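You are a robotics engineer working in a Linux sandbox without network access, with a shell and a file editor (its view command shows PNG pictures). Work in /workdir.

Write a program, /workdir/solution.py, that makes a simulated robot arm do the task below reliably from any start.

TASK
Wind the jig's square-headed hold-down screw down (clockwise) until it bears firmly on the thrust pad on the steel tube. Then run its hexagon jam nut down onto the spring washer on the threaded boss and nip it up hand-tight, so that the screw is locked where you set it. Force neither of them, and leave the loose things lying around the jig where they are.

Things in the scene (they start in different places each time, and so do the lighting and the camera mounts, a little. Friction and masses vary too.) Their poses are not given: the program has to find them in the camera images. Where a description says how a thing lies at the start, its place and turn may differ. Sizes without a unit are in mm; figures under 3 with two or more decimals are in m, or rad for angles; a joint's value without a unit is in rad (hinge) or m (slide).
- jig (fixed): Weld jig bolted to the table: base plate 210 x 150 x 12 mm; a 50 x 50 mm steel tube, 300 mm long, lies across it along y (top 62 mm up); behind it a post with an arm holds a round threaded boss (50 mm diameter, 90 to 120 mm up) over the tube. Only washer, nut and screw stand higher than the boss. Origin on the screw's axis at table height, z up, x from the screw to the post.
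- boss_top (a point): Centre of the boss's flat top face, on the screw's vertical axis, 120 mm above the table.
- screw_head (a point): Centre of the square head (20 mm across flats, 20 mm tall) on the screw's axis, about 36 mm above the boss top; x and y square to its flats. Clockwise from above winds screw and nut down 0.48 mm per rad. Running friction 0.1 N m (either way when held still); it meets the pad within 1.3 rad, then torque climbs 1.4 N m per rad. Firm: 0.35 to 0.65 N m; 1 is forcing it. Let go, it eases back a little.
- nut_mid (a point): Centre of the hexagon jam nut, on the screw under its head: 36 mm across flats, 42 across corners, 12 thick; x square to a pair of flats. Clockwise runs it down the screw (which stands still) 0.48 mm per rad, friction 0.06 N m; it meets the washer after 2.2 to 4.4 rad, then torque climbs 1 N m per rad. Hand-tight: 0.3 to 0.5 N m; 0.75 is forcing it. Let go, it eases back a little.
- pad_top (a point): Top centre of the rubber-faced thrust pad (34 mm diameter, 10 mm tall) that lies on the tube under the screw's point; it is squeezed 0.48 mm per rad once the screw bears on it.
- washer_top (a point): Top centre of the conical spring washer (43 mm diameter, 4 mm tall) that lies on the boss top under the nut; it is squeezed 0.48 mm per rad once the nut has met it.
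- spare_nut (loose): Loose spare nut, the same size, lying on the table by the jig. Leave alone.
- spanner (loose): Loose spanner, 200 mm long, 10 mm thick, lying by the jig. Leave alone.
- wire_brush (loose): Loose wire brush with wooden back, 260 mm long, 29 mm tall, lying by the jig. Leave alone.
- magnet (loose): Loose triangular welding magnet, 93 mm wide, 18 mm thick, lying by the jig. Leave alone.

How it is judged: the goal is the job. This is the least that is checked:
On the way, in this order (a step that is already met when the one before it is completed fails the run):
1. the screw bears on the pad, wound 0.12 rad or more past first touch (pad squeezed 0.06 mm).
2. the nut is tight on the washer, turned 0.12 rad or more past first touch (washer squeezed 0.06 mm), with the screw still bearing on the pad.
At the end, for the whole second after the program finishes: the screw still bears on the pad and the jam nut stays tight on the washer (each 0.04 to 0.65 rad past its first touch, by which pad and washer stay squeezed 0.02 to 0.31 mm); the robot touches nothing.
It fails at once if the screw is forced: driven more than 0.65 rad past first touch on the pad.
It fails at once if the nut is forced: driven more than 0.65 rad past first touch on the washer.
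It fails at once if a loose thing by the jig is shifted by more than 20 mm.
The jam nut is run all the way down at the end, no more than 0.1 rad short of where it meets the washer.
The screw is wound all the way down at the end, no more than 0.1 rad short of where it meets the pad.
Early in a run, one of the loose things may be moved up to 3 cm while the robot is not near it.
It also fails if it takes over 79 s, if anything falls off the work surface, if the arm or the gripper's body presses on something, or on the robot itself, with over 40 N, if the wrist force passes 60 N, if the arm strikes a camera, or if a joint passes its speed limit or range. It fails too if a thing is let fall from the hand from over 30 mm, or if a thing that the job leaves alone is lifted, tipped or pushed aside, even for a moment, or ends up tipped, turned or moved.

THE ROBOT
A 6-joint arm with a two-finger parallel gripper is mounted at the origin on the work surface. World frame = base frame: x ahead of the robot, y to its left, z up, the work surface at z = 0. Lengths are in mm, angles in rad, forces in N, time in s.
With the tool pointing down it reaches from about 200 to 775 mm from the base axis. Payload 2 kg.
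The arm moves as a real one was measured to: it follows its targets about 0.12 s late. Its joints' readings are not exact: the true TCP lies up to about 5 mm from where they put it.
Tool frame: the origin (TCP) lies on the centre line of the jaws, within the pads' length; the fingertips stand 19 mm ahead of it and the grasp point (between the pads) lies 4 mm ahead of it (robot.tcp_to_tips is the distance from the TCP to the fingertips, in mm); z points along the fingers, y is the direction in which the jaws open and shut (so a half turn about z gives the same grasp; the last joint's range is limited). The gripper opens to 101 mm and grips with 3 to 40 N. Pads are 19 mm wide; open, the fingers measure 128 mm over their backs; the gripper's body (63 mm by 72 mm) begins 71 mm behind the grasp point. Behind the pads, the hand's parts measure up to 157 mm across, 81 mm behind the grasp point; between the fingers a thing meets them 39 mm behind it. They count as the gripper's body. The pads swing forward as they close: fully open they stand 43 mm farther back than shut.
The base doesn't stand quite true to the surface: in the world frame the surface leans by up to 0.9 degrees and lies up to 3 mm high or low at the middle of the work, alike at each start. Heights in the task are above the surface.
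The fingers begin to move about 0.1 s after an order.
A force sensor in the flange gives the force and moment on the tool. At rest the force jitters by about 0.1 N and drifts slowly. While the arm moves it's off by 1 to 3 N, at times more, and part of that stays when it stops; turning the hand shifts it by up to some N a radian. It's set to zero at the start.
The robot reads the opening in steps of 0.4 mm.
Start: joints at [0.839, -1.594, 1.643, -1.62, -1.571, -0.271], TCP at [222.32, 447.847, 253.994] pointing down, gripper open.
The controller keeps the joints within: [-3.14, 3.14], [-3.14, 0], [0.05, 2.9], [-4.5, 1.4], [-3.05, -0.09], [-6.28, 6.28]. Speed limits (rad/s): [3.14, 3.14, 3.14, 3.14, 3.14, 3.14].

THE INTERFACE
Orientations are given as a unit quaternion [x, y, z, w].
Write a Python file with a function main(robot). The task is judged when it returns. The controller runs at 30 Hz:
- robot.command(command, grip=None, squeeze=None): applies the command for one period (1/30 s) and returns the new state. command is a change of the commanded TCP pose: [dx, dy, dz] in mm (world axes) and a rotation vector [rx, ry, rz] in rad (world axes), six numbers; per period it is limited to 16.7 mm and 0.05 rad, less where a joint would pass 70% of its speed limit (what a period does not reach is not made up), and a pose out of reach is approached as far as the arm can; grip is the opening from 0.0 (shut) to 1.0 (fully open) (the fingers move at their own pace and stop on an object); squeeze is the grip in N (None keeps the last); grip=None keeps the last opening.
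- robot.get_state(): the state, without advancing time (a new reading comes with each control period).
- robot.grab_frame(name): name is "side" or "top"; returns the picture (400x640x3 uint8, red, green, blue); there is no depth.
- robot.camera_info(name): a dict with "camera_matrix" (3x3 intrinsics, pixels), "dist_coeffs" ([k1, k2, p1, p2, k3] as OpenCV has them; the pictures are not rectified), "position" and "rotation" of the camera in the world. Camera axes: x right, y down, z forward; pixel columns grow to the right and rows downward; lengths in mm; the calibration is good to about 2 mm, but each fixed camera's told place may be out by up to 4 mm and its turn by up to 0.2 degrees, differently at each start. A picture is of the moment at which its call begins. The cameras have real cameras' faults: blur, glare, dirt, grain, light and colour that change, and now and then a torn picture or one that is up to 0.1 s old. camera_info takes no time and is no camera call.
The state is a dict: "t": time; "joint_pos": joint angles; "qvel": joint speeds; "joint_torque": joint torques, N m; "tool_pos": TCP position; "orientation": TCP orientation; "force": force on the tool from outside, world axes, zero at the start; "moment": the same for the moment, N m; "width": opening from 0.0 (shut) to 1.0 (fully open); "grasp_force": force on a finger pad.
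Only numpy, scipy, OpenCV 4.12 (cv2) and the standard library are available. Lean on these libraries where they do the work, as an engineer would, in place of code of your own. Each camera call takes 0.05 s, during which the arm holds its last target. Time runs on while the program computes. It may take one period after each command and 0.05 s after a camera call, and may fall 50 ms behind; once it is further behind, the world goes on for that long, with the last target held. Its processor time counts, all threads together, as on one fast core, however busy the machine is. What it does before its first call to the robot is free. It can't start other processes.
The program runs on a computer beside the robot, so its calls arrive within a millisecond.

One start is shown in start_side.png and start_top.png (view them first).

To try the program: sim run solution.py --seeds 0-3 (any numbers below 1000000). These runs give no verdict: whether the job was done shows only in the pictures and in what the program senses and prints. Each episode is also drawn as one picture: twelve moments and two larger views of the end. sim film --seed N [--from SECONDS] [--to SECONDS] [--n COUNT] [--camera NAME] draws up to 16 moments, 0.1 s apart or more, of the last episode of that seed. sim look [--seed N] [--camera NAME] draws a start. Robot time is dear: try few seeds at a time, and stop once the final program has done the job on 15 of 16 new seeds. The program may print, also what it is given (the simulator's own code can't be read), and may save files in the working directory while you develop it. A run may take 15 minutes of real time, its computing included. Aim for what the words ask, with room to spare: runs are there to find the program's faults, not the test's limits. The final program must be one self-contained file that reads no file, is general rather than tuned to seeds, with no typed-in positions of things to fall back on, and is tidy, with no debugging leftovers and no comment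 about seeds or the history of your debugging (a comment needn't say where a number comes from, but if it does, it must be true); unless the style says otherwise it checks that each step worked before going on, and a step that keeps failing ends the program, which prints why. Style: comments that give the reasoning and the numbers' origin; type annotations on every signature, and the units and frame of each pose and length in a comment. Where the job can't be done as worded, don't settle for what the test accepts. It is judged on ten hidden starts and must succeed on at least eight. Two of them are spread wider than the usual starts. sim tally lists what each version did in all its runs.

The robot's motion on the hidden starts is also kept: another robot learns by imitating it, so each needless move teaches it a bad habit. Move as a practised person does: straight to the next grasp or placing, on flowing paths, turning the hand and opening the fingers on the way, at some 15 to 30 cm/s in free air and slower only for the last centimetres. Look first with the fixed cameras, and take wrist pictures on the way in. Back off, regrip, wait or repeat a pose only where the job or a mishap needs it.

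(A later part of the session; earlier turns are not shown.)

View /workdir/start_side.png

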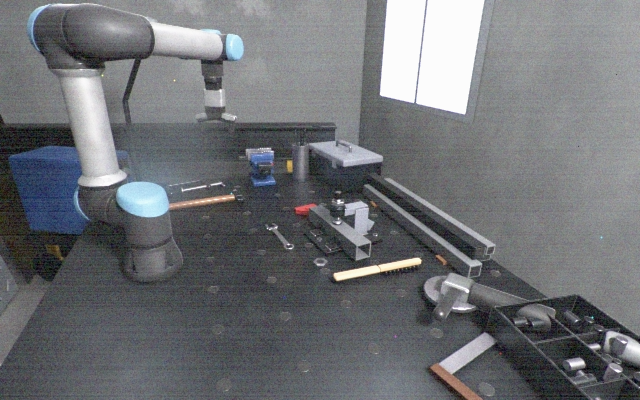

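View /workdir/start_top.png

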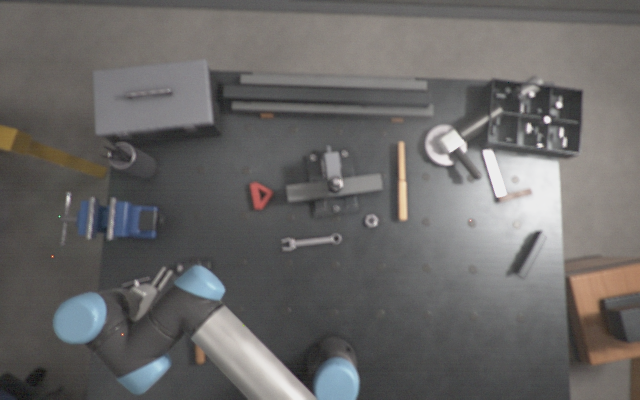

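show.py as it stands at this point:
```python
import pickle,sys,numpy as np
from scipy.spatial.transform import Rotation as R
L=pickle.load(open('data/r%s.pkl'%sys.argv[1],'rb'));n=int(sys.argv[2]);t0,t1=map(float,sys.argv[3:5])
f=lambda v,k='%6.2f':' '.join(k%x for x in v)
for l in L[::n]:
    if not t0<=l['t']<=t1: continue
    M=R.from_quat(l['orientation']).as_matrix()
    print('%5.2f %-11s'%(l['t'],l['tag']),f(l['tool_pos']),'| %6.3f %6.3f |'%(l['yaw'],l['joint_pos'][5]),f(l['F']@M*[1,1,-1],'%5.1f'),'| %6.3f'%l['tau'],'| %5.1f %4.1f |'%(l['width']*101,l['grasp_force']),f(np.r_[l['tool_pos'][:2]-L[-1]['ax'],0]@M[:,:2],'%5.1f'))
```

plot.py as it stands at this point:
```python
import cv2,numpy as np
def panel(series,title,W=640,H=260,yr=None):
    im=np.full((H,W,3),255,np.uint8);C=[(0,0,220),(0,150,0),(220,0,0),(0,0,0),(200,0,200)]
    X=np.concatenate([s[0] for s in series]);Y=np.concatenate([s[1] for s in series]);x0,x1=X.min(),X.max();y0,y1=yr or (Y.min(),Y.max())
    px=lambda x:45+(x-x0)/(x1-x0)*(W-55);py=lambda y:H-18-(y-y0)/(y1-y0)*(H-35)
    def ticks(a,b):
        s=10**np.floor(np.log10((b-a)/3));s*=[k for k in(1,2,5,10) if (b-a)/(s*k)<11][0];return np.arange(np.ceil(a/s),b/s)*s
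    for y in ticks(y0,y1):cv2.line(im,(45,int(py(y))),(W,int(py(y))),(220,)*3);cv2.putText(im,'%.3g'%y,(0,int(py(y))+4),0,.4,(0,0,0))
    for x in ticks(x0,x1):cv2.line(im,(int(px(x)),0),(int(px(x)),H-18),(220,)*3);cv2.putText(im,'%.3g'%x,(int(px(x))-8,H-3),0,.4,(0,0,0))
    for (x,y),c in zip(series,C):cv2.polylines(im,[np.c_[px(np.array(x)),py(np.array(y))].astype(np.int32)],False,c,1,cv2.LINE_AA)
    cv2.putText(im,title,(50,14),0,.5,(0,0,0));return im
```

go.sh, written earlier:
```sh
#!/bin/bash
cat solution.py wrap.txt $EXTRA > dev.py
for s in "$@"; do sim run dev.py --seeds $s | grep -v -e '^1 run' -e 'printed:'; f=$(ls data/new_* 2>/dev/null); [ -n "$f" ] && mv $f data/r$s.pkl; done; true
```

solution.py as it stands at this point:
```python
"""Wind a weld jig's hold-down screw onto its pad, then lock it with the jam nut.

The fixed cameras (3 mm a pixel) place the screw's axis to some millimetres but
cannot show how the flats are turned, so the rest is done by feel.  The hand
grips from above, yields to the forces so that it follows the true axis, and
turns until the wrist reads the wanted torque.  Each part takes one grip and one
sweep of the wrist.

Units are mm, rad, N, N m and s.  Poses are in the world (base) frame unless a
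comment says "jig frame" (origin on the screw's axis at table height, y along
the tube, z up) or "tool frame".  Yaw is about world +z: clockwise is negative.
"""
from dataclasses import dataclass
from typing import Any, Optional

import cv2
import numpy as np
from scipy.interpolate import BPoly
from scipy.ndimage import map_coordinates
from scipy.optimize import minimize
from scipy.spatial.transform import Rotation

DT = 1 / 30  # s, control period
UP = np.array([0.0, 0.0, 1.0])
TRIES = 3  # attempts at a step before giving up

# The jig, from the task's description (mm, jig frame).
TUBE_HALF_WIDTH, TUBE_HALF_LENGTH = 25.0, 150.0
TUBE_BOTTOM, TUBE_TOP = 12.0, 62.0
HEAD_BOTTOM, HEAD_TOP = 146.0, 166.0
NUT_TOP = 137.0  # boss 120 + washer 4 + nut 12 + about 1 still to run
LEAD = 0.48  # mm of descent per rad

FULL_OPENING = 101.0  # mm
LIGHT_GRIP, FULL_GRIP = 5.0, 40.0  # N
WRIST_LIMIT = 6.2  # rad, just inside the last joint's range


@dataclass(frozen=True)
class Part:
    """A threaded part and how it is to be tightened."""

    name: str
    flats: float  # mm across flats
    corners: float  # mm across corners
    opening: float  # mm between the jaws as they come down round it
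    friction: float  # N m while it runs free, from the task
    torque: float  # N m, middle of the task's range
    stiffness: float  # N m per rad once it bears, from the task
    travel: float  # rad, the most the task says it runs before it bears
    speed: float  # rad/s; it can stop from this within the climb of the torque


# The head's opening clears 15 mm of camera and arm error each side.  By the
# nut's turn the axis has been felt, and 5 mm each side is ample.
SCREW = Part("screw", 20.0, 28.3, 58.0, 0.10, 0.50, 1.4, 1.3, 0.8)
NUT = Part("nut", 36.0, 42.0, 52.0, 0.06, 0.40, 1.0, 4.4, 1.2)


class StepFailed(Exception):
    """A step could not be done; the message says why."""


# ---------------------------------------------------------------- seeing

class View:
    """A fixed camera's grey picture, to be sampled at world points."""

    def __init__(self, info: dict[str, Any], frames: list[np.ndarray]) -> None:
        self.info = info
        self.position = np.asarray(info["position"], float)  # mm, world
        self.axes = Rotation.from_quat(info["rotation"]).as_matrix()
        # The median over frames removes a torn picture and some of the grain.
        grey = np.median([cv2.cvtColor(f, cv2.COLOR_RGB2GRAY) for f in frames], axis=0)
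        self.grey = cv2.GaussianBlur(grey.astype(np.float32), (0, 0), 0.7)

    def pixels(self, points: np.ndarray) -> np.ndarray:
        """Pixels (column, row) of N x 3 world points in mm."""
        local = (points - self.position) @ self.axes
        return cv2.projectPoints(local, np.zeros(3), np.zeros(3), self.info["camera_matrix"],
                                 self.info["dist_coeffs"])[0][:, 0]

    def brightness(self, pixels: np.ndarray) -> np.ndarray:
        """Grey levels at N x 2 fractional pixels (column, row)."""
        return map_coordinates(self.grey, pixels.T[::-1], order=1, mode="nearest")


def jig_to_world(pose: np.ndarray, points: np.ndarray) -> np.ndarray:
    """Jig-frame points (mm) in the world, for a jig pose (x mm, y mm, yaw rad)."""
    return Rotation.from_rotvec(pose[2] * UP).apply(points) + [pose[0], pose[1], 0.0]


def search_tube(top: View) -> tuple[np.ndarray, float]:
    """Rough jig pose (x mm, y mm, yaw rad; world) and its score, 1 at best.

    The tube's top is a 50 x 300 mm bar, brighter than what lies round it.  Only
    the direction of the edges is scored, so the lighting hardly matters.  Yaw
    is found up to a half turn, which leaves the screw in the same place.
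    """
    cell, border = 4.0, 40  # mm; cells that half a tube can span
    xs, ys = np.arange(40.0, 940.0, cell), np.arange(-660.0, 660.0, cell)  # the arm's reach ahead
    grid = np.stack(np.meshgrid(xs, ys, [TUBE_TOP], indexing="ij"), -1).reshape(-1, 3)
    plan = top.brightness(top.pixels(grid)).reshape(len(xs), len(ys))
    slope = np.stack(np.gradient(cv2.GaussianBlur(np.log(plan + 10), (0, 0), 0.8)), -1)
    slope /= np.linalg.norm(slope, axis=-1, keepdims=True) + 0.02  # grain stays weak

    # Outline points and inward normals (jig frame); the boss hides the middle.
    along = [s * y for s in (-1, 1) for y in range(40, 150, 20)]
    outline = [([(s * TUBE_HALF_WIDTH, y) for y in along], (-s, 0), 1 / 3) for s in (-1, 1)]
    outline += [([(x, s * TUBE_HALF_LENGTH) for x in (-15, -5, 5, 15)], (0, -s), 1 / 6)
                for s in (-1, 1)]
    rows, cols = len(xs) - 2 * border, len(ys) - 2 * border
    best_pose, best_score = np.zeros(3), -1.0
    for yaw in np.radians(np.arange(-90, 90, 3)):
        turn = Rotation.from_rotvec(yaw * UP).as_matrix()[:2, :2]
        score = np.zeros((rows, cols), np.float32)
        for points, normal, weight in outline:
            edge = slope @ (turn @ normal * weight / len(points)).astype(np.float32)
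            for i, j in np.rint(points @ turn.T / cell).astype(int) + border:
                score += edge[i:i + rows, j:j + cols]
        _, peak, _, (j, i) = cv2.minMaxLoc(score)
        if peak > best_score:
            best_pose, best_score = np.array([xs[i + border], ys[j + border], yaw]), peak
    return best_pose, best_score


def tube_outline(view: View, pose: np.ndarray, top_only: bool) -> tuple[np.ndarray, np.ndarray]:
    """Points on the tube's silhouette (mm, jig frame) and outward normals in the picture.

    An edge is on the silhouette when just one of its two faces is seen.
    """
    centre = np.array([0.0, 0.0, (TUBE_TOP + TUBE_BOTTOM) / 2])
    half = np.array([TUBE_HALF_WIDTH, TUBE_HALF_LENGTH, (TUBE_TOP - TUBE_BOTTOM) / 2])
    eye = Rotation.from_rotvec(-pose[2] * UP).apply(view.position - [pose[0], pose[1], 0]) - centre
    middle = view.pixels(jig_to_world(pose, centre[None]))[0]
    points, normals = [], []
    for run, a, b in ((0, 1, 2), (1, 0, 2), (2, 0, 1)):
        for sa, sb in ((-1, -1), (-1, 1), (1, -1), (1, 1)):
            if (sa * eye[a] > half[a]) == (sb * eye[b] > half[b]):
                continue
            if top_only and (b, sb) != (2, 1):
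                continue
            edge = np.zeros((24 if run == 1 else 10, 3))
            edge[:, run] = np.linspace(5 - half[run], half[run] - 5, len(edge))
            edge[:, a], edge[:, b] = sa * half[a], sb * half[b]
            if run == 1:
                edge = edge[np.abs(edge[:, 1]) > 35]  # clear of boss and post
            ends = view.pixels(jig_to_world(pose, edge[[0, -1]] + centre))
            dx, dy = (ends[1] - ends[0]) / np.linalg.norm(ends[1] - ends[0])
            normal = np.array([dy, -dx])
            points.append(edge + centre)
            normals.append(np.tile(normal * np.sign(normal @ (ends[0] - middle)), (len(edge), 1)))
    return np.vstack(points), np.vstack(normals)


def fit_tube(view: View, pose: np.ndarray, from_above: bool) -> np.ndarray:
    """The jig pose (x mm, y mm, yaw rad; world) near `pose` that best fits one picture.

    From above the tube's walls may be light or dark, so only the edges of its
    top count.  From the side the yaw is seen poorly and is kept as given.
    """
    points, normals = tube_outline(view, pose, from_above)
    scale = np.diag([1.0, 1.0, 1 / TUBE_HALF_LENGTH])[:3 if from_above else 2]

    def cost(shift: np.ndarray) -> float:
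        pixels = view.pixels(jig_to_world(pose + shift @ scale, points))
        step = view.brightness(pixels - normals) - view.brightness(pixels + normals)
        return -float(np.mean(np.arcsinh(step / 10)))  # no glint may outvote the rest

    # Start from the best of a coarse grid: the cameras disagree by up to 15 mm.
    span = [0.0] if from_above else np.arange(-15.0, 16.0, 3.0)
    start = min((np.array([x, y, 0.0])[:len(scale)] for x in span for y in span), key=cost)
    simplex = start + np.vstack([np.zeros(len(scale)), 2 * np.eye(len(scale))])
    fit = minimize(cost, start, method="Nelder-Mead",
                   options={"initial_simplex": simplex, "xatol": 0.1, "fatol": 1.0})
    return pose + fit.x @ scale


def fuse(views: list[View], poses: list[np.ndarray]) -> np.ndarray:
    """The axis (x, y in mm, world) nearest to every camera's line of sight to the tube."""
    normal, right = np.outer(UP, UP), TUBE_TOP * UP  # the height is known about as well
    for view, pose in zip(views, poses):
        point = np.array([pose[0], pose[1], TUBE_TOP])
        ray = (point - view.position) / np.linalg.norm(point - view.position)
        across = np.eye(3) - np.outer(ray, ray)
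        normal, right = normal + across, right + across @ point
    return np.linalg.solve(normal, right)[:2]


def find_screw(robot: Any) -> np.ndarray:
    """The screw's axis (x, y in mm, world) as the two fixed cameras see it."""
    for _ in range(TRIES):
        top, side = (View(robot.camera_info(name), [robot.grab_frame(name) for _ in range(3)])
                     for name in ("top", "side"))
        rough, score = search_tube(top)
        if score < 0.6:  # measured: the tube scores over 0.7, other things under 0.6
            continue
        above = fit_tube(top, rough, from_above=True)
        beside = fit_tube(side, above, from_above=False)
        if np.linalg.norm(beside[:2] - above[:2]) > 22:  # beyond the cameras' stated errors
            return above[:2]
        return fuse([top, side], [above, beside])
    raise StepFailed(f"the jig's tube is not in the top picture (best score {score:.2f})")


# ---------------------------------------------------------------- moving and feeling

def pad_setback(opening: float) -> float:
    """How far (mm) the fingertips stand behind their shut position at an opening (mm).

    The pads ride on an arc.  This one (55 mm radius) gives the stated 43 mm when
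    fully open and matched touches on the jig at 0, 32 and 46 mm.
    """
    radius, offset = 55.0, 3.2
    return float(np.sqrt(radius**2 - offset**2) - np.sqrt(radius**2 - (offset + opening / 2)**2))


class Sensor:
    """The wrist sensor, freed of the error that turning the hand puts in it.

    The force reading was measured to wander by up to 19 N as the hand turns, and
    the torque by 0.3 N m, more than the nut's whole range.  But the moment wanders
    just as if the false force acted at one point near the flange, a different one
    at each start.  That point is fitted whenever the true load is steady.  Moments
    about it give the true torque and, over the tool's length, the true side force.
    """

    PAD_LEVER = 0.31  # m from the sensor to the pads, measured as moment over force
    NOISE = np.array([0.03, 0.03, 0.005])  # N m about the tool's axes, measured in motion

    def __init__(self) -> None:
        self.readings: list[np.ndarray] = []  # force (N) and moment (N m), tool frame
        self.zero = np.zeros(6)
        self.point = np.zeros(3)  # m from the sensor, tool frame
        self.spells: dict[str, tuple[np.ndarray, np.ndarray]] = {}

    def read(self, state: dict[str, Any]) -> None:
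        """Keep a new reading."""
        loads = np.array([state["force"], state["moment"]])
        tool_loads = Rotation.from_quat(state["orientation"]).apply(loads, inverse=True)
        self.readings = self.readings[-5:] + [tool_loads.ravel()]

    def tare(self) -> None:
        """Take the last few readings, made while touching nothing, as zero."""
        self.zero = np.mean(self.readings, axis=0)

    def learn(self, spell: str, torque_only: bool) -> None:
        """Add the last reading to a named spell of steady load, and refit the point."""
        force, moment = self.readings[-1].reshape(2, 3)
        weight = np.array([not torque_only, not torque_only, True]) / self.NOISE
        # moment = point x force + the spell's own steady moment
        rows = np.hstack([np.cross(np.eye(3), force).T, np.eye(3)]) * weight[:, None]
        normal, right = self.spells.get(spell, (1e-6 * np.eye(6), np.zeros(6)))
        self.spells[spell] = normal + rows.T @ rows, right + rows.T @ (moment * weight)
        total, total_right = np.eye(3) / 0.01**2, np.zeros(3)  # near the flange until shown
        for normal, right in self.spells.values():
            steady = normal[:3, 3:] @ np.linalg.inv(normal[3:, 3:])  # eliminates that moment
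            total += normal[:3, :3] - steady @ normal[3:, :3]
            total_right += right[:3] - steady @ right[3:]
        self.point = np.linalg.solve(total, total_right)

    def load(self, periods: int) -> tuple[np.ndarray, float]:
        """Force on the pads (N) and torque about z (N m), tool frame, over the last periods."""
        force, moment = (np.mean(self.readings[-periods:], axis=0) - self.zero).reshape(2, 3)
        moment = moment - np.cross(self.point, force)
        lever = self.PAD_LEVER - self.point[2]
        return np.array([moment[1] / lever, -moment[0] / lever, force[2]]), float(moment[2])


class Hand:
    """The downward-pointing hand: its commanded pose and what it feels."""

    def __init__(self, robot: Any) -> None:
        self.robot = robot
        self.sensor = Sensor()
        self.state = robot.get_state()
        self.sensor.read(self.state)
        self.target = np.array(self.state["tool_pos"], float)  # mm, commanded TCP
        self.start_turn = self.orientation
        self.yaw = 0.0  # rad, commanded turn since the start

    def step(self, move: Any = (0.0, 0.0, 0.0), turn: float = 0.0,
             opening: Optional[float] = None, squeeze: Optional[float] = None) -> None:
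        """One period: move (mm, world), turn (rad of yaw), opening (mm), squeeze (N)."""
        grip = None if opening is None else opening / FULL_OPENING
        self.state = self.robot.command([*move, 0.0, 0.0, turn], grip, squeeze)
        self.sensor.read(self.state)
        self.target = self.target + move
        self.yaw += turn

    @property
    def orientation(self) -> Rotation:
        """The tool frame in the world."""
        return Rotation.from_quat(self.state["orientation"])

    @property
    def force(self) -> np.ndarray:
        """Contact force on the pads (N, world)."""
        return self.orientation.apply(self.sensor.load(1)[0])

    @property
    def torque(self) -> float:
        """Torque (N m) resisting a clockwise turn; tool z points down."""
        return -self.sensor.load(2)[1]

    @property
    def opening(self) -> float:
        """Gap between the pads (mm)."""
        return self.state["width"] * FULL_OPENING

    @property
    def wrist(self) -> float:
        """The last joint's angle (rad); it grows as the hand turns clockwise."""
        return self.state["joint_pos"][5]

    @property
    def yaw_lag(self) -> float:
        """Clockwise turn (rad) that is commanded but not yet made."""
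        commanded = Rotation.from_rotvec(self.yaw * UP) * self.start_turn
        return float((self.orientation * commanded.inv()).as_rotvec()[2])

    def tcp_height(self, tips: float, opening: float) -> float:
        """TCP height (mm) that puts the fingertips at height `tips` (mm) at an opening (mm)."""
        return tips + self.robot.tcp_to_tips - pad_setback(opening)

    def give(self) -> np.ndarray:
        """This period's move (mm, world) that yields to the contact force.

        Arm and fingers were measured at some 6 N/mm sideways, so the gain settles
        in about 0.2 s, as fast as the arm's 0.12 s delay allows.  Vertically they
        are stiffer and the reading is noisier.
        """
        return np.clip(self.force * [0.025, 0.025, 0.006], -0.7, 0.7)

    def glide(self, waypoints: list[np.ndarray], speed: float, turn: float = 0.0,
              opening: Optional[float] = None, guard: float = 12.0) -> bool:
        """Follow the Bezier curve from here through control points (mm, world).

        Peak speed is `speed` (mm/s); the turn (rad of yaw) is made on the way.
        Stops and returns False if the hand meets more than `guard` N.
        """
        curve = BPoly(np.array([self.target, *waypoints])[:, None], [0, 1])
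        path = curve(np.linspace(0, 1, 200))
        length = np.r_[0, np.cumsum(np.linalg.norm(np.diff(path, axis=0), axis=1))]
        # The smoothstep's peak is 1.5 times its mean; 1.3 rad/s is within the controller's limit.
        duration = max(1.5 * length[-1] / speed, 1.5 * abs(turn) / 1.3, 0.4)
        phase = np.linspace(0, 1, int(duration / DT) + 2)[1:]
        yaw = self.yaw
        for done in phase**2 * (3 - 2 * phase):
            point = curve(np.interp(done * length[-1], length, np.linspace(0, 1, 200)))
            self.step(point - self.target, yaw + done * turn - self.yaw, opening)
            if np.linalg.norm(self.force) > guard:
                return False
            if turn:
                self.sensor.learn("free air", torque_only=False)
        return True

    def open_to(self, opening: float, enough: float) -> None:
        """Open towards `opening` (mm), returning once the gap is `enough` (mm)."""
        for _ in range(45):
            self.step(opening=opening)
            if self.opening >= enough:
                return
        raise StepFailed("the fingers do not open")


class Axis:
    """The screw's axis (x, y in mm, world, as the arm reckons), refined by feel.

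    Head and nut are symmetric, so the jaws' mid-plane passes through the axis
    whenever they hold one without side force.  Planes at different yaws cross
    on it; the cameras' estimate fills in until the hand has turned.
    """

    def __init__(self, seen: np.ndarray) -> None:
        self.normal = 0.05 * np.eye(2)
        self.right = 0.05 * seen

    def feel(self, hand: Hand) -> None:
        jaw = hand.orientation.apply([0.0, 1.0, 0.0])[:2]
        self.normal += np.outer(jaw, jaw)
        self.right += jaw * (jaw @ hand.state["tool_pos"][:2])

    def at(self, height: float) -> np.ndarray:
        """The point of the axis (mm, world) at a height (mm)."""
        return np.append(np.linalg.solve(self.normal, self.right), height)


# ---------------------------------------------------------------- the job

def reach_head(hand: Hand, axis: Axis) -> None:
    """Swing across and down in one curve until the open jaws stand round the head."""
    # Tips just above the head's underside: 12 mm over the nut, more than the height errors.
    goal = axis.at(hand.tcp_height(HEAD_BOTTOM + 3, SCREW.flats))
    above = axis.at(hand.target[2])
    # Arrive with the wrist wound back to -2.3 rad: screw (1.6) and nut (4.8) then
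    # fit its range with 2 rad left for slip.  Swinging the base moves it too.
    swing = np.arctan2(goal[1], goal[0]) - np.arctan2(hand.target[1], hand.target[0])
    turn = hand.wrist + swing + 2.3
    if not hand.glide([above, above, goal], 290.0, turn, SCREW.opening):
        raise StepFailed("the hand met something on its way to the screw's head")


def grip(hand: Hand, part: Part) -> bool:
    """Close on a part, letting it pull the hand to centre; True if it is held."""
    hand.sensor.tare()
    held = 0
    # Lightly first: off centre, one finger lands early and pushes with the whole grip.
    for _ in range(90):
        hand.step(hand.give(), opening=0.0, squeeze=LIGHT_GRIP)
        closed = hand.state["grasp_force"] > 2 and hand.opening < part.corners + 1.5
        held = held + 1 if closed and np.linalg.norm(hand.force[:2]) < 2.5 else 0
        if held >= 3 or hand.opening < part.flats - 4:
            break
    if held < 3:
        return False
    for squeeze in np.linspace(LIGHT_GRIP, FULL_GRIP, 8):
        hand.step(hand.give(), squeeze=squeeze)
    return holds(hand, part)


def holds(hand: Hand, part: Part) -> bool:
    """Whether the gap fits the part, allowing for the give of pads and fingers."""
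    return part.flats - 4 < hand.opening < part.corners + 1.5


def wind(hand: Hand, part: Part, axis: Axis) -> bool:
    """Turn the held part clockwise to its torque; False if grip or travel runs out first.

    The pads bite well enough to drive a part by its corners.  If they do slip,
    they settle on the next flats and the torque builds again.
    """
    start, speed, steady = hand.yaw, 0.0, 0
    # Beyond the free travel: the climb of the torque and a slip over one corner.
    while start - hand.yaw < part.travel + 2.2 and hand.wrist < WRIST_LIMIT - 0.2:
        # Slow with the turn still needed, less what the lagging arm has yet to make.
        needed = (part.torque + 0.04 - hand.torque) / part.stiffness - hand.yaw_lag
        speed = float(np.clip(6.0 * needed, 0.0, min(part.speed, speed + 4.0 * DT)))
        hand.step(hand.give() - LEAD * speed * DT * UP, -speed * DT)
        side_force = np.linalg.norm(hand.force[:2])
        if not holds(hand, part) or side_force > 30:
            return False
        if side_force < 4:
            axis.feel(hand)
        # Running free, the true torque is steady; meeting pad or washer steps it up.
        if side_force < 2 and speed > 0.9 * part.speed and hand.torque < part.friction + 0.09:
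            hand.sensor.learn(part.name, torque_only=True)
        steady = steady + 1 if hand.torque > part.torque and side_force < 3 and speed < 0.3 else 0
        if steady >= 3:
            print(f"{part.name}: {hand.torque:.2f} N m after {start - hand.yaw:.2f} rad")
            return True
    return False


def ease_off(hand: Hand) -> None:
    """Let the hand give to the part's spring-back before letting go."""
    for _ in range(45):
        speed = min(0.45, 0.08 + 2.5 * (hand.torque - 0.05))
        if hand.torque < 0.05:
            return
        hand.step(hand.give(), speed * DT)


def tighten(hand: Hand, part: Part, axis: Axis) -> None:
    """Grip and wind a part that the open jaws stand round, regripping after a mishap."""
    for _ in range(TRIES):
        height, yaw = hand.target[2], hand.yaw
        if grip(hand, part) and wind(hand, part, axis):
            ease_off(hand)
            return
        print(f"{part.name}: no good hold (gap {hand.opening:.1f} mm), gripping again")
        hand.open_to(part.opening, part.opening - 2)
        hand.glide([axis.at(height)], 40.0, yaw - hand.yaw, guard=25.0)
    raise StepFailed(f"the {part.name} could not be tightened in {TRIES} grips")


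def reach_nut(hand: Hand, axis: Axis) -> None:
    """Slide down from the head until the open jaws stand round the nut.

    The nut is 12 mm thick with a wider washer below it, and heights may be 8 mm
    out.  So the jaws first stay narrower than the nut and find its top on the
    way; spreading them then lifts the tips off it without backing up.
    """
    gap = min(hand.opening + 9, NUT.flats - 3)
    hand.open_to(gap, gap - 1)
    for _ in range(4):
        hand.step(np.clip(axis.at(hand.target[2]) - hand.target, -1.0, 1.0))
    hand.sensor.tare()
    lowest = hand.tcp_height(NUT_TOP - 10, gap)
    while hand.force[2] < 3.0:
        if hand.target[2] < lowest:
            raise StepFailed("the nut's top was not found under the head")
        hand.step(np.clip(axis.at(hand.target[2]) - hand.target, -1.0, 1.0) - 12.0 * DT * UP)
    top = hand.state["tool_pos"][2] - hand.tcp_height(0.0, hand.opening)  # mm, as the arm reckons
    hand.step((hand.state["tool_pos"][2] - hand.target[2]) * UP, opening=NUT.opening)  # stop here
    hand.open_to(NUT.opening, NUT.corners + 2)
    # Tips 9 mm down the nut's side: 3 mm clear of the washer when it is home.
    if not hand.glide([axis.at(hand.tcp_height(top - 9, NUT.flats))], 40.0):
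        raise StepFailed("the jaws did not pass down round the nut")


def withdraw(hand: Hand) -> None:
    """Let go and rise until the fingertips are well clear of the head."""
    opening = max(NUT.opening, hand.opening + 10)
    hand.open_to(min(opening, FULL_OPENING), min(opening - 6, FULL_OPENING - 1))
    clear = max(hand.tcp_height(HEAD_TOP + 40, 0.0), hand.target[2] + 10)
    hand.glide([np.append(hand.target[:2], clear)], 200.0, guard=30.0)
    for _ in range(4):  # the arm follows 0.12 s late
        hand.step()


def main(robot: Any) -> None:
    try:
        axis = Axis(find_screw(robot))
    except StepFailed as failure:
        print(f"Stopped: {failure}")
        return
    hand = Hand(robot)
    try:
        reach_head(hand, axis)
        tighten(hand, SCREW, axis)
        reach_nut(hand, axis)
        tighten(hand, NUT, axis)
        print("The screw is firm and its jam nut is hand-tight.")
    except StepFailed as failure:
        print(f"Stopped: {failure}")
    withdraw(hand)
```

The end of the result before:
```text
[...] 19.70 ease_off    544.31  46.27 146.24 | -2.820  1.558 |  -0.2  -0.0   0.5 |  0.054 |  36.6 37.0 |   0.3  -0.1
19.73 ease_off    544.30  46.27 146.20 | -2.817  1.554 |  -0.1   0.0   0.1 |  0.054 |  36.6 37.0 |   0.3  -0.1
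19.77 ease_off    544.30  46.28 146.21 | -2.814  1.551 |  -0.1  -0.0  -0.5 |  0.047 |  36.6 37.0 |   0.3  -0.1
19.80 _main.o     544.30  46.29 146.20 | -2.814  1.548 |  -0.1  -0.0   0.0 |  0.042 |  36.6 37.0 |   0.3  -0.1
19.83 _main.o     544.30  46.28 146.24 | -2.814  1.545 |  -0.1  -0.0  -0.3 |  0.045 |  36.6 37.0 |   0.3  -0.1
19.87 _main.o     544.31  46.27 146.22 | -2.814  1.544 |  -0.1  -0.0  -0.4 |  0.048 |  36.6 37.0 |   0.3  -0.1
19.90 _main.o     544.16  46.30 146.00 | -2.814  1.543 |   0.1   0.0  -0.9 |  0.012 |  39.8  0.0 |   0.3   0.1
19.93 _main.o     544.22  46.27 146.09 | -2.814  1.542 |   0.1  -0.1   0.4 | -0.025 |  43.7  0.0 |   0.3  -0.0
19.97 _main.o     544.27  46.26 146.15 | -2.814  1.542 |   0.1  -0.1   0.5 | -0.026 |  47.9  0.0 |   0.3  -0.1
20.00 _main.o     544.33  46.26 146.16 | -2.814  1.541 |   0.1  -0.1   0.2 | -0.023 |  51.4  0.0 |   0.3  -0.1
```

```bash
cd /workdir; python - <<'E'
s=open('solution.py').read()
a=s.index('def ease_off');b=s.index('def tighten(')
s=(s[:a]+s[b:]).replace('            ease_off(hand)\n','')
open('solution.py','w').write(s)
s=open('audit3.txt').read()
s=s[:s.index('def _main')]+'''def _main(robot):
    axis=Axis(find_screw(robot));hand=Hand(robot)
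    reach_head(hand,axis);tighten(hand,SCREW,axis);ps=axis.at(hand.target[2]);ys=hand.yaw+.12;t=hand.state['t']
    hand.open_to(36,34);goto(hand,ps,ys);back(hand,300,0)
    for k in range(3): goto(hand,ps,ys);gauge(hand,24.5,.07);print('screw at',hand.state['t']-t)
    hand.state['width']=.24
    goto(hand,ps,ys);reach_nut(hand,axis);tighten(hand,NUT,axis);pn=axis.at(hand.target[2]+.7);yn=hand.yaw+.36;t=hand.state['t'];print('nut gap',hand.opening,'q',hand.wrist)
    hand.open_to(52,50);goto(hand,pn,yn);back(hand,300,0)
    for k in range(3): goto(hand,pn,yn);gauge(hand,40.3,.07,k<2);print('nut at',hand.state['t']-t)
    print('nut touch',calib(hand,NUT))
    _wd(hand)
'''
open('audit4.txt','w').write(s)
E
EXTRA=audit4.txt ./go.sh 1
```

```text
seed 1: ran (56.87 s)
  peaks (forces smoothed over 0.04 s; joint_speed as a share of its limit): {'wrist_N': 9.7, 'joint_speed': 0.38}
    screw: 0.51 N m after 0.96 rad
       gauge -1.241 g0 0.0 F [-0.2  -0.13 -0.18]
    screw at 13.2667
       gauge -1.245 g0 0.0 F [-0.19 -0.1   0.59]
    screw at 15.633400000000002
       gauge -1.248 g0 0.0 F [-0.19 -0.11 -0.16]
    screw at 18.0
    nut: 0.41 N m after 3.19 rad
    nut gap 36.63855158730159 q 1.733124
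       gauge 1.443 g0 0.0 F [-0.5  -0.47 -0.52]
    nut at 12.666599999999999
       gauge 1.441 g0 0.0 F [-0.47 -0.54  0.24]
    nut at 14.466599999999996
       gauge 1.441 g0 0.0 F [-0.5  -0.55  0.33]
    nut at 16.066599999999998
       calib 53 0.049543452388997114
    nut touch 1.4244047591718767
    seen [543.26  54.04] felt-seen [ 0.99 -7.4 ]
seed 1 drawn, picture: /workdir/pics/film_31_1.png
```

```bash
cd /workdir; cat > audit5.txt <<'E'
def back(hand,n,w,give=False,**k):
    for i in range(n): hand.step(hand.give()*[1,1,0] if give else (0,0,0),w*DT,**k)
def bench(hand,part,w,run,ret):
    hand.sensor.tare();back(hand,12,0,opening=w,squeeze=40)
    y=hand.yaw
    while y-hand.yaw<run:
        back(hand,1,-.9,True)
        if y-hand.yaw>.7:hand.sensor.learn(part.name,True)
    T=[]
    while len(T)<12 or hand.torque<np.median(T,0)[1]+.09:
        back(hand,1,-.2,True);T.append((hand.wrist,hand.torque))
        if len(T)>9 and abs(hand.torque-np.median(T,0)[1])<.02:hand.sensor.learn(part.name,True)
    T=np.array(T);b=np.median(T[:,1]);k=np.nonzero(T[:,1]<b+.015)[0][-1];q0=T[k,0]-b/10;off=b-part.friction
    print(part.name,'first touch',round(q0,3),'t',hand.state['t'],'run',round(b,3),len(T),T[k-1:].round(3).tolist())
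    for wait in (0,20,60,150):
        while hand.torque-off<part.torque-.03:back(hand,1,-.35,True)
        back(hand,6,0,True);qq=hand.wrist;tt=hand.torque-off
        n=int(ret/.04);t0=None
        for i in range(n+5+wait):
            back(hand,1,1.2 if i<n else 0)
            if t0 is None and hand.torque-off<.03:t0=hand.state['t']
        z=hand.torque;G=[]
        while hand.torque-z<.06:back(hand,1,-.2);G.append((hand.wrist,hand.torque-z))
        print('   tight %.3f at %.2f; after %.1f s: %.3f (z %.3f)'%(qq-q0,tt,hand.state['t']-t0,G[-1][0]-G[-1][1]/10-q0,z))
def _main(robot):
    axis=Axis(find_screw(robot));hand=Hand(robot)
    reach_head(hand,axis);axis.right=axis.normal@np.array([544.25,46.63]);hand.glide([axis.at(hand.target[2])],30.);back(hand,8,0)
    bench(hand,SCREW,24.5,.55,.28);ts=hand.state['t'];print('screw left at',ts)
    back(hand,6,.5);reach_nut(hand,axis);back(hand,8,0)
    bench(hand,NUT,40.,2.5,.44)
    _wd(hand)
E
EXTRA=audit5.txt ./go.sh 1
```

```text
seed 1: ran (46.03 s)
  peaks (forces smoothed over 0.04 s; joint_speed as a share of its limit): {'wrist_N': 6.39, 'joint_speed': 0.38}
    screw first touch -1.281 t 7.5 run 0.12 77 [[-1.276, 0.118], [-1.269, 0.133], [-1.263, 0.158], [-1.256, 0.177], [-1.249, 0.191], [-1.243, 0.201], [-1.236, 0.208], [-1.229, 0.213]]
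       tight 0.352 at 0.49; after 0.4 s: 0.086 (z -0.014)
       tight 0.345 at 0.48; after 1.1 s: 0.080 (z 0.007)
       tight 0.363 at 0.48; after 2.4 s: 0.091 (z -0.004)
       tight 0.338 at 0.47; after 5.4 s: 0.073 (z 0.013)
    screw left at 21.1667
    nut first touch 1.415 t 27.9 run 0.072 35 [[1.416, 0.076], [1.422, 0.085], [1.429, 0.118], [1.436, 0.145], [1.442, 0.159], [1.449, 0.169]]
       tight 0.438 at 0.36; after 0.5 s: 0.004 (z -0.047)
       tight 0.433 at 0.37; after 1.4 s: 0.048 (z 0.013)
       tight 0.447 at 0.37; after 2.6 s: 0.022 (z 0.004)
       tight 0.431 at 0.36; after 5.5 s: 0.001 (z 0.010)
    seen [543.26  54.04] felt-seen [ 0.99 -7.41]
seed 1 drawn, picture: /workdir/pics/film_32_1.png
```

```bash
cd /workdir; python show.py 1 2 28.5 34.2
```

```text
28.53 back        544.28  46.44 146.54 | -2.965  1.654 |   0.0   0.3  -5.1 |  0.298 |  40.1  6.4 |   0.2  -0.1
28.60 back        544.28  46.42 146.57 | -2.989  1.677 |   0.1   0.2  -5.2 |  0.320 |  40.1  6.6 |   0.2  -0.1
28.67 back        544.30  46.44 146.57 | -3.012  1.701 |   0.2   0.2  -5.5 |  0.331 |  40.1  6.8 |   0.2  -0.1
28.73 back        544.27  46.41 146.57 | -3.035  1.724 |   0.1   0.2  -5.3 |  0.349 |  40.1  7.0 |   0.2  -0.1
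28.80 back        544.27  46.39 146.59 | -3.059  1.747 |   0.0   0.3  -4.5 |  0.351 |  40.1  7.1 |   0.2  -0.1
28.87 back        544.23  46.40 146.55 | -3.082  1.771 |   0.3   0.2  -4.7 |  0.355 |  40.1  7.3 |   0.2  -0.1
28.93 back        544.23  46.38 146.56 | -3.105  1.794 |   0.3   0.2  -5.0 |  0.372 |  40.1  7.6 |   0.2  -0.1
29.00 back        544.22  46.38 146.60 | -3.129  1.817 |   0.3   0.2  -3.9 |  0.386 |  40.1  7.8 |   0.2  -0.1
29.07 back        544.22  46.38 146.60 | -3.129  1.839 |   0.3   0.1  -4.5 |  0.388 |  40.1  7.9 |   0.2  -0.1
29.13 back        544.20  46.36 146.61 | -3.129  1.849 |   0.3   0.0  -4.8 |  0.381 |  40.1  7.8 |   0.3  -0.1
29.20 back        544.21  46.30 146.62 | -3.129  1.853 |   0.2  -0.0  -4.8 |  0.370 |  40.1  7.8 |   0.3  -0.1
29.27 back        544.18  46.34 146.60 | -3.049  1.848 |   0.1  -0.0  -5.0 |  0.331 |  40.1  7.6 |   0.3  -0.1
29.33 back        544.20  46.31 146.58 | -2.969  1.806 |   0.0  -0.0  -4.7 |  0.094 |  40.1  6.8 |   0.3  -0.1
29.40 back        544.18  46.36 146.59 | -2.889  1.740 |  -0.0  -0.1  -5.6 |  0.008 |  40.1  6.6 |   0.3  -0.0
29.47 back        544.21  46.31 146.62 | -2.809  1.664 |  -0.1  -0.1  -4.4 | -0.031 |  40.1  6.5 |   0.3  -0.0
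29.53 back        544.20  46.30 146.62 | -2.729  1.586 |  -0.1  -0.2  -5.0 | -0.059 |  40.1  6.4 |   0.3  -0.0
29.60 back        544.23  46.30 146.61 | -2.689  1.507 |  -0.1  -0.2  -4.4 | -0.069 |  40.1  6.4 |   0.3  -0.0
29.67 back        544.24  46.28 146.65 | -2.689  1.451 |  -0.1  -0.2  -4.5 | -0.062 |  40.1  6.5 |   0.3  -0.0
29.73 back        544.21  46.31 146.63 | -2.689  1.428 |  -0.1  -0.3  -4.7 | -0.047 |  40.1  6.5 |   0.3   0.0
29.80 back        544.22  46.30 146.62 | -2.702  1.421 |  -0.1  -0.3  -4.8 | -0.024 |  40.1  6.6 |   0.3   0.0
29.87 back        544.22  46.33 146.64 | -2.715  1.426 |  -0.1  -0.3  -4.3 |  0.019 |  40.1  6.7 |   0.3   0.0
29.93 back        544.23  46.31 146.66 | -2.739  1.436 |  -0.1  -0.3  -4.7 |  0.050 |  40.1  6.9 |   0.3   0.0
30.00 back        544.24  46.31 146.63 | -2.762  1.454 |  -0.0  -0.2  -4.7 |  0.075 |  40.1  6.9 |   0.3  -0.0
30.07 back        544.22  46.31 146.61 | -2.785  1.475 |  -0.0  -0.2  -4.0 |  0.077 |  40.1  6.9 |   0.3   0.0
30.13 back        544.25  46.32 146.63 | -2.809  1.498 |  -0.0  -0.1  -4.9 |  0.084 |  40.1  6.9 |   0.3  -0.0
30.20 back        544.22  46.33 146.62 | -2.832  1.521 |  -0.0  -0.1  -5.4 |  0.101 |  40.1  7.0 |   0.3   0.0
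30.27 back        544.23  46.33 146.58 | -2.855  1.544 |  -0.0  -0.0  -4.9 |  0.216 |  40.1  7.4 |   0.3  -0.0
30.33 back        544.24  46.33 146.61 | -2.879  1.567 |   0.0   0.0  -4.5 |  0.254 |  40.1  7.4 |   0.3  -0.0
30.40 back        544.23  46.31 146.63 | -2.902  1.591 |   0.1   0.0  -4.8 |  0.266 |  40.1  7.5 |   0.3  -0.0
30.47 back        544.22  46.34 146.59 | -2.925  1.614 |   0.1   0.1  -4.8 |  0.270 |  40.1  7.5 |   0.3  -0.0
30.53 back        544.23  46.35 146.60 | -2.949  1.637 |   0.1   0.1  -4.7 |  0.291 |  40.1  7.5 |   0.3  -0.0
30.60 back        544.24  46.34 146.60 | -2.972  1.661 |   0.1   0.1  -4.6 |  0.297 |  40.1  7.6 |   0.3  -0.1
30.67 back        544.24  46.29 146.61 | -2.995  1.684 |   0.1   0.0  -4.6 |  0.313 |  40.1  7.6 |   0.3  -0.1
30.73 back        544.24  46.34 146.62 | -3.019  1.707 |   0.1   0.0  -4.9 |  0.332 |  40.1  7.6 |   0.3  -0.1
30.80 back        544.21  46.34 146.57 | -3.042  1.731 |   0.1   0.0  -3.9 |  0.342 |  40.1  7.7 |   0.3  -0.1
30.87 back        544.23  46.33 146.59 | -3.065  1.754 |   0.1   0.0  -4.4 |  0.348 |  40.1  7.7 |   0.3  -0.1
30.93 back        544.21  46.32 146.62 | -3.089  1.777 |   0.1   0.0  -4.9 |  0.363 |  40.1  7.8 |   0.3  -0.1
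31.00 back        544.19  46.33 146.61 | -3.112  1.801 |   0.1   0.0  -4.5 |  0.375 |  40.1  7.8 |   0.3  -0.1
31.07 back        544.22  46.31 146.62 | -3.124  1.824 |   0.1   0.0  -4.7 |  0.391 |  40.1  7.8 |   0.3  -0.1
31.13 back        544.19  46.34 146.60 | -3.124  1.840 |   0.1   0.0  -4.7 |  0.378 |  40.1  7.8 |   0.3  -0.1
31.20 back        544.20  46.31 146.60 | -3.124  1.847 |   0.0   0.0  -4.4 |  0.383 |  40.1  7.8 |   0.3  -0.1
31.27 back        544.21  46.31 146.62 | -3.084  1.849 |   0.0   0.0  -4.5 |  0.376 |  40.1  7.8 |   0.3  -0.1
31.33 back        544.21  46.33 146.65 | -3.004  1.826 |  -0.0   0.0  -5.0 |  0.205 |  40.1  7.0 |   0.3  -0.1
31.40 back        544.20  46.32 146.60 | -2.924  1.769 |  -0.1  -0.0  -4.0 |  0.031 |  40.1  6.6 |   0.3  -0.1
31.47 back        544.22  46.32 146.63 | -2.844  1.698 |  -0.2  -0.1  -4.1 | -0.022 |  40.1  6.5 |   0.3  -0.1
31.53 back        544.24  46.30 146.63 | -2.764  1.621 |  -0.2  -0.2  -5.0 | -0.053 |  40.1  6.4 |   0.3  -0.1
31.60 back        544.22  46.28 146.61 | -2.684  1.542 |  -0.2  -0.2  -5.0 | -0.062 |  40.1  6.4 |   0.4  -0.0
31.67 back        544.24  46.29 146.63 | -2.684  1.469 |  -0.2  -0.2  -5.4 | -0.063 |  40.1  6.4 |   0.3  -0.0
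31.73 back        544.22  46.33 146.63 | -2.684  1.432 |  -0.2  -0.3  -4.0 | -0.048 |  40.1  6.4 |   0.3   0.0
31.80 back        544.21  46.32 146.63 | -2.684  1.418 |  -0.2  -0.2  -4.6 | -0.043 |  40.1  6.5 |   0.3   0.0
31.87 back        544.24  46.29 146.64 | -2.684  1.413 |  -0.2  -0.3  -4.0 | -0.027 |  40.1  6.6 |   0.3   0.0
31.93 back        544.24  46.32 146.64 | -2.684  1.412 |  -0.2  -0.3  -4.4 |  0.004 |  40.1  6.7 |   0.3   0.0
32.00 back        544.25  46.30 146.65 | -2.684  1.411 |  -0.2  -0.2  -4.3 |  0.006 |  40.1  6.7 |   0.3  -0.0
32.07 back        544.24  46.31 146.67 | -2.684  1.411 |  -0.2  -0.3  -4.3 |  0.015 |  40.1  6.7 |   0.3   0.0
32.13 back        544.22  46.31 146.65 | -2.684  1.411 |  -0.2  -0.3  -4.3 |  0.013 |  40.1  6.7 |   0.3   0.0
32.20 back        544.25  46.33 146.66 | -2.684  1.411 |  -0.2  -0.3  -4.4 |  0.005 |  40.1  6.7 |   0.3  -0.0
32.27 back        544.23  46.34 146.65 | -2.684  1.411 |  -0.2  -0.2  -4.3 |  0.007 |  40.1  6.7 |   0.3   0.0
32.33 back        544.21  46.33 146.63 | -2.684  1.411 |  -0.2  -0.2  -4.4 |  0.004 |  40.1  6.7 |   0.3   0.0
32.40 back        544.23  46.35 146.65 | -2.684  1.411 |  -0.2  -0.3  -4.4 |  0.011 |  40.1  6.7 |   0.3   0.0
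32.47 back        544.21  46.32 146.63 | -2.690  1.411 |  -0.2  -0.2  -4.2 |  0.010 |  40.1  6.7 |   0.3   0.0
32.53 back        544.25  46.30 146.65 | -2.704  1.415 |  -0.2  -0.2  -4.5 |  0.018 |  40.1  6.7 |   0.3  -0.0
32.60 back        544.22  46.30 146.63 | -2.717  1.424 |  -0.2  -0.3  -4.6 |  0.041 |  40.1  6.9 |   0.3   0.0
32.67 back        544.24  46.33 146.63 | -2.730  1.436 |  -0.2  -0.3  -4.3 |  0.071 |  40.1  6.9 |   0.3   0.0
32.73 back        544.25  46.33 146.66 | -2.744  1.449 |  -0.2  -0.3  -4.0 |  0.070 |  40.1  6.8 |   0.3  -0.0
32.80 back        544.23  46.31 146.66 | -2.757  1.462 |  -0.1  -0.3  -4.6 |  0.069 |  40.1  6.8 |   0.3  -0.0
32.87 back        544.24  46.32 146.64 | -2.775  1.476 |  -0.2  -0.3  -4.4 |  0.070 |  40.1  6.8 |   0.3  -0.0
32.93 back        544.22  46.31 146.62 | -2.799  1.492 |  -0.2  -0.3  -4.2 |  0.072 |  40.1  6.9 |   0.3   0.0
33.00 back        544.22  46.29 146.61 | -2.822  1.512 |  -0.2  -0.2  -4.3 |  0.085 |  40.1  6.9 |   0.3  -0.0
33.07 back        544.23  46.35 146.63 | -2.845  1.535 |  -0.1  -0.1  -4.2 |  0.207 |  40.1  7.4 |   0.3  -0.0
33.13 back        544.23  46.33 146.61 | -2.869  1.557 |  -0.1  -0.0  -5.2 |  0.246 |  40.1  7.4 |   0.3  -0.0
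33.20 back        544.24  46.35 146.58 | -2.892  1.581 |  -0.0   0.1  -3.9 |  0.255 |  40.1  7.4 |   0.3  -0.0
33.27 back        544.23  46.35 146.57 | -2.915  1.604 |  -0.0   0.1  -4.4 |  0.267 |  40.1  7.5 |   0.3  -0.0
33.33 back        544.23  46.35 146.61 | -2.939  1.627 |  -0.0   0.1  -4.4 |  0.282 |  40.1  7.5 |   0.3  -0.0
33.40 back        544.23  46.39 146.61 | -2.962  1.651 |  -0.0   0.1  -5.1 |  0.303 |  40.1  7.6 |   0.2  -0.0
33.47 back        544.23  46.35 146.60 | -2.985  1.674 |  -0.0   0.1  -4.6 |  0.315 |  40.1  7.6 |   0.3  -0.1
33.53 back        544.20  46.36 146.59 | -3.009  1.697 |  -0.0   0.1  -4.6 |  0.325 |  40.1  7.6 |   0.3  -0.0
33.60 back        544.20  46.37 146.56 | -3.032  1.721 |   0.0   0.1  -4.9 |  0.339 |  40.1  7.6 |   0.3  -0.0
33.67 back        544.22  46.36 146.60 | -3.055  1.744 |   0.0   0.1  -5.1 |  0.345 |  40.1  7.7 |   0.3  -0.1
33.73 back        544.21  46.34 146.62 | -3.079  1.767 |   0.0   0.1  -4.6 |  0.366 |  40.1  7.8 |   0.3  -0.1
33.80 back        544.19  46.36 146.59 | -3.102  1.791 |   0.0   0.1  -4.6 |  0.368 |  40.1  7.8 |   0.3  -0.0
33.87 back        544.19  46.37 146.60 | -3.125  1.814 |   0.0   0.1  -5.2 |  0.375 |  40.1  7.8 |   0.3  -0.1
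33.93 back        544.20  46.35 146.60 | -3.137  1.837 |   0.3   0.1  -4.1 |  0.392 |  40.1  8.0 |   0.3  -0.1
34.00 back        544.20  46.34 146.61 | -3.137  1.854 |   0.2   0.1  -4.5 |  0.396 |  40.1  7.9 |   0.3  -0.1
34.07 back        544.20  46.35 146.62 | -3.137  1.860 |   0.1   0.0  -4.7 |  0.382 |  40.1  7.9 |   0.3  -0.1
34.13 back        544.18  46.32 146.62 | -3.097  1.862 |   0.1  -0.0  -4.6 |  0.374 |  40.1  7.8 |   0.3  -0.1
34.20 back        544.17  46.34 146.59 | -3.017  1.840 |   0.1  -0.0  -4.4 |  0.224 |  40.1  7.2 |   0.3  -0.1
```

```bash
cd /workdir; cat > p4.py <<'E'
import pickle,numpy as np,cv2
from plot import panel
L=pickle.load(open('data/r1.pkl','rb'));t=np.array([x['t'] for x in L]);q=np.array([x['joint_pos'][5] for x in L]);tau=np.array([x['tau'] for x in L])
P=[]
for a,b,lo in((6.5,21.2,-1.45),(27,45,1.35)):
    i=np.nonzero((t>a)&(t<b)&(np.gradient(q)>.002)&(q>lo))[0];S=[s for s in np.split(i,np.nonzero(np.diff(i)>3)[0]+1) if len(s)>8]
    for s in S:print([round(t[s[0]],1)],[(round(q[s][np.argmax(tau[s]>v)],3),round(t[s][np.argmax(tau[s]>v)],1)) for v in(.05,.13,.2,.3)])
    P.append(panel([(q[s],tau[s]) for s in S],'red green blue black magenta',W=1400,H=500))
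cv2.imwrite('v.png',np.vstack(P))
E
python p4.py | sed 's/np.float64//g'
```

View /workdir/v.png

```text
[(6.5)] [((-1.423), (6.5)), ((-1.269), (7.3)), ((-1.243), (7.4)), ((-1.152), (7.8))]
[(9.0)] [((-1.187), (9.1)), ((-1.174), (9.2)), ((-1.156), (9.2)), ((-1.134), (9.3))]
[(11.1)] [((-1.194), (11.2)), ((-1.181), (11.3)), ((-1.162), (11.4)), ((-1.141), (11.4))]
[(14.7)] [((-1.182), (14.7)), ((-1.177), (14.8)), ((-1.17), (14.8)), ((-1.141), (14.9))]
[(27.4)] [((1.356), (27.4)), ((1.436), (27.8)), ((1.482), (28.0)), ((1.666), (28.6))]
[(29.8)] [((1.436), (29.9)), ((1.532), (30.2)), ((1.544), (30.3)), ((1.672), (30.6))]
[(32.5)] [((1.43), (32.6)), ((1.535), (33.1)), ((1.535), (33.1)), ((1.651), (33.4))]
[(36.7)] [((1.443), (36.8)), ((1.531), (37.1)), ((1.542), (37.2)), ((1.659), (37.5))]
```

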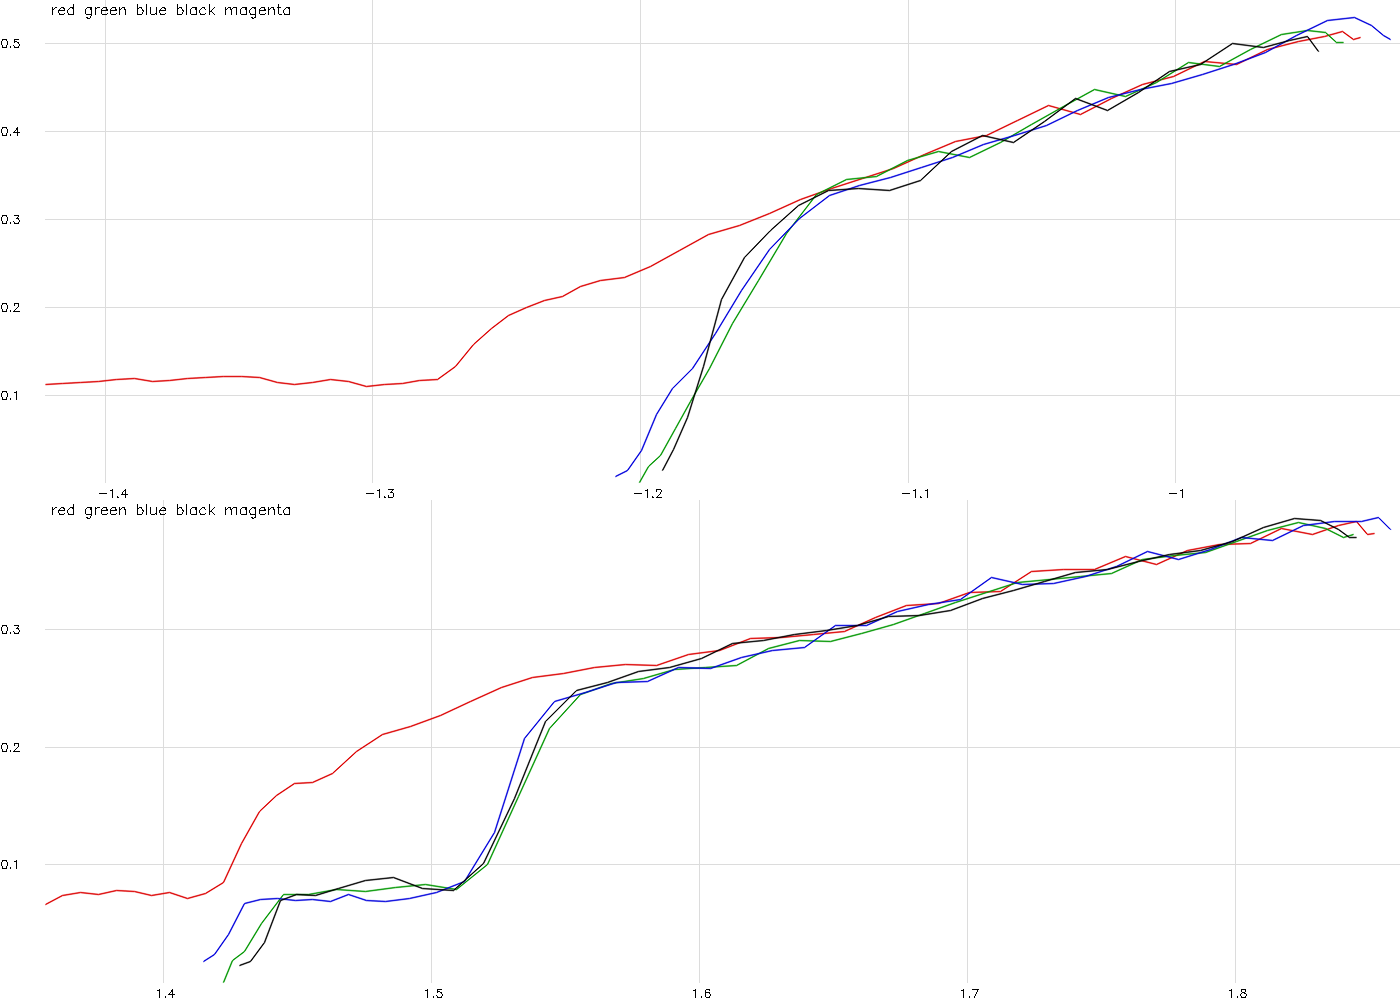

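```bash
cd /workdir; cat > audit6.txt <<'E'
def withdraw(hand):
    global FULL_GRIP
    t=hand.state['t'];hand.open_to(52,50)
    while hand.state['t']<t+WAIT:hand.step()
    print('torque reading after release %.3f'%hand.torque)
    FULL_GRIP=12.;grip(hand,NUT);T=[]
    def audit():
        for i in range(100):
            hand.step(hand.give(),-.1*DT);T.append((hand.wrist,hand.torque))
            if hand.torque>.33:break
    audit();T=np.array(T);T[:,0]-=T[0,0]
    print('AUDIT torque at 0, .02, .04, .06, .1 rad:',np.interp([0,.02,.04,.06,.1],np.maximum.accumulate(T[:,0]),T[:,1]).round(3).tolist())
    _wd(hand)
WAIT=2.
E
EXTRA=audit6.txt ./go.sh 4 5; sed -i 's/WAIT=2./WAIT=6./' audit6.txt; EXTRA=audit6.txt ./go.sh 6;  sed -i 's/WAIT=6./WAIT=2./' audit6.txt
```

```text
seed 4: ran (19.85 s, 0.05 s of it while the program computed)
  peaks (forces smoothed over 0.04 s; joint_speed as a share of its limit): {'wrist_N': 8.87, 'joint_speed': 0.38}
    screw: 0.52 N m after 0.67 rad
    nut: 0.41 N m after 3.59 rad
    The screw is firm and its jam nut is hand-tight.
    torque reading after release -0.016
    AUDIT torque at 0, .02, .04, .06, .1 rad: [0.002, 0.185, 0.205, 0.226, 0.261]
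    seen [601.35   2.67] felt-seen [ 4.11 -0.88]
seed 4 drawn, picture: /workdir/pics/film_33_4.png
seed 5: ran (20.13 s)
  peaks (forces smoothed over 0.04 s; joint_speed as a share of its limit): {'wrist_N': 8.63, 'joint_speed': 0.38}
    screw: 0.51 N m after 0.98 rad
    nut: 0.41 N m after 4.41 rad
    The screw is firm and its jam nut is hand-tight.
    torque reading after release 0.024
    AUDIT torque at 0, .02, .04, .06, .1 rad: [-0.006, 0.164, 0.193, 0.213, 0.255]
    seen [568.37 -29.71] felt-seen [ 1.43 -3.26]
seed 5 drawn, picture: /workdir/pics/film_34_5.png
seed 6: ran (24.37 s)
  peaks (forces smoothed over 0.04 s; joint_speed as a share of its limit): {'wrist_N': 5.72, 'joint_speed': 0.38}
    screw: 0.51 N m after 1.16 rad
    nut: 0.41 N m after 2.67 rad
    The screw is firm and its jam nut is hand-tight.
    torque reading after release 0.118
    AUDIT torque at 0, .02, .04, .06, .1 rad: [0.003, 0.143, 0.164, 0.189, 0.223]
    seen [633.42  41.18] felt-seen [ 2.24 -1.66]
seed 6 drawn, picture: /workdir/pics/film_35_6.png
```

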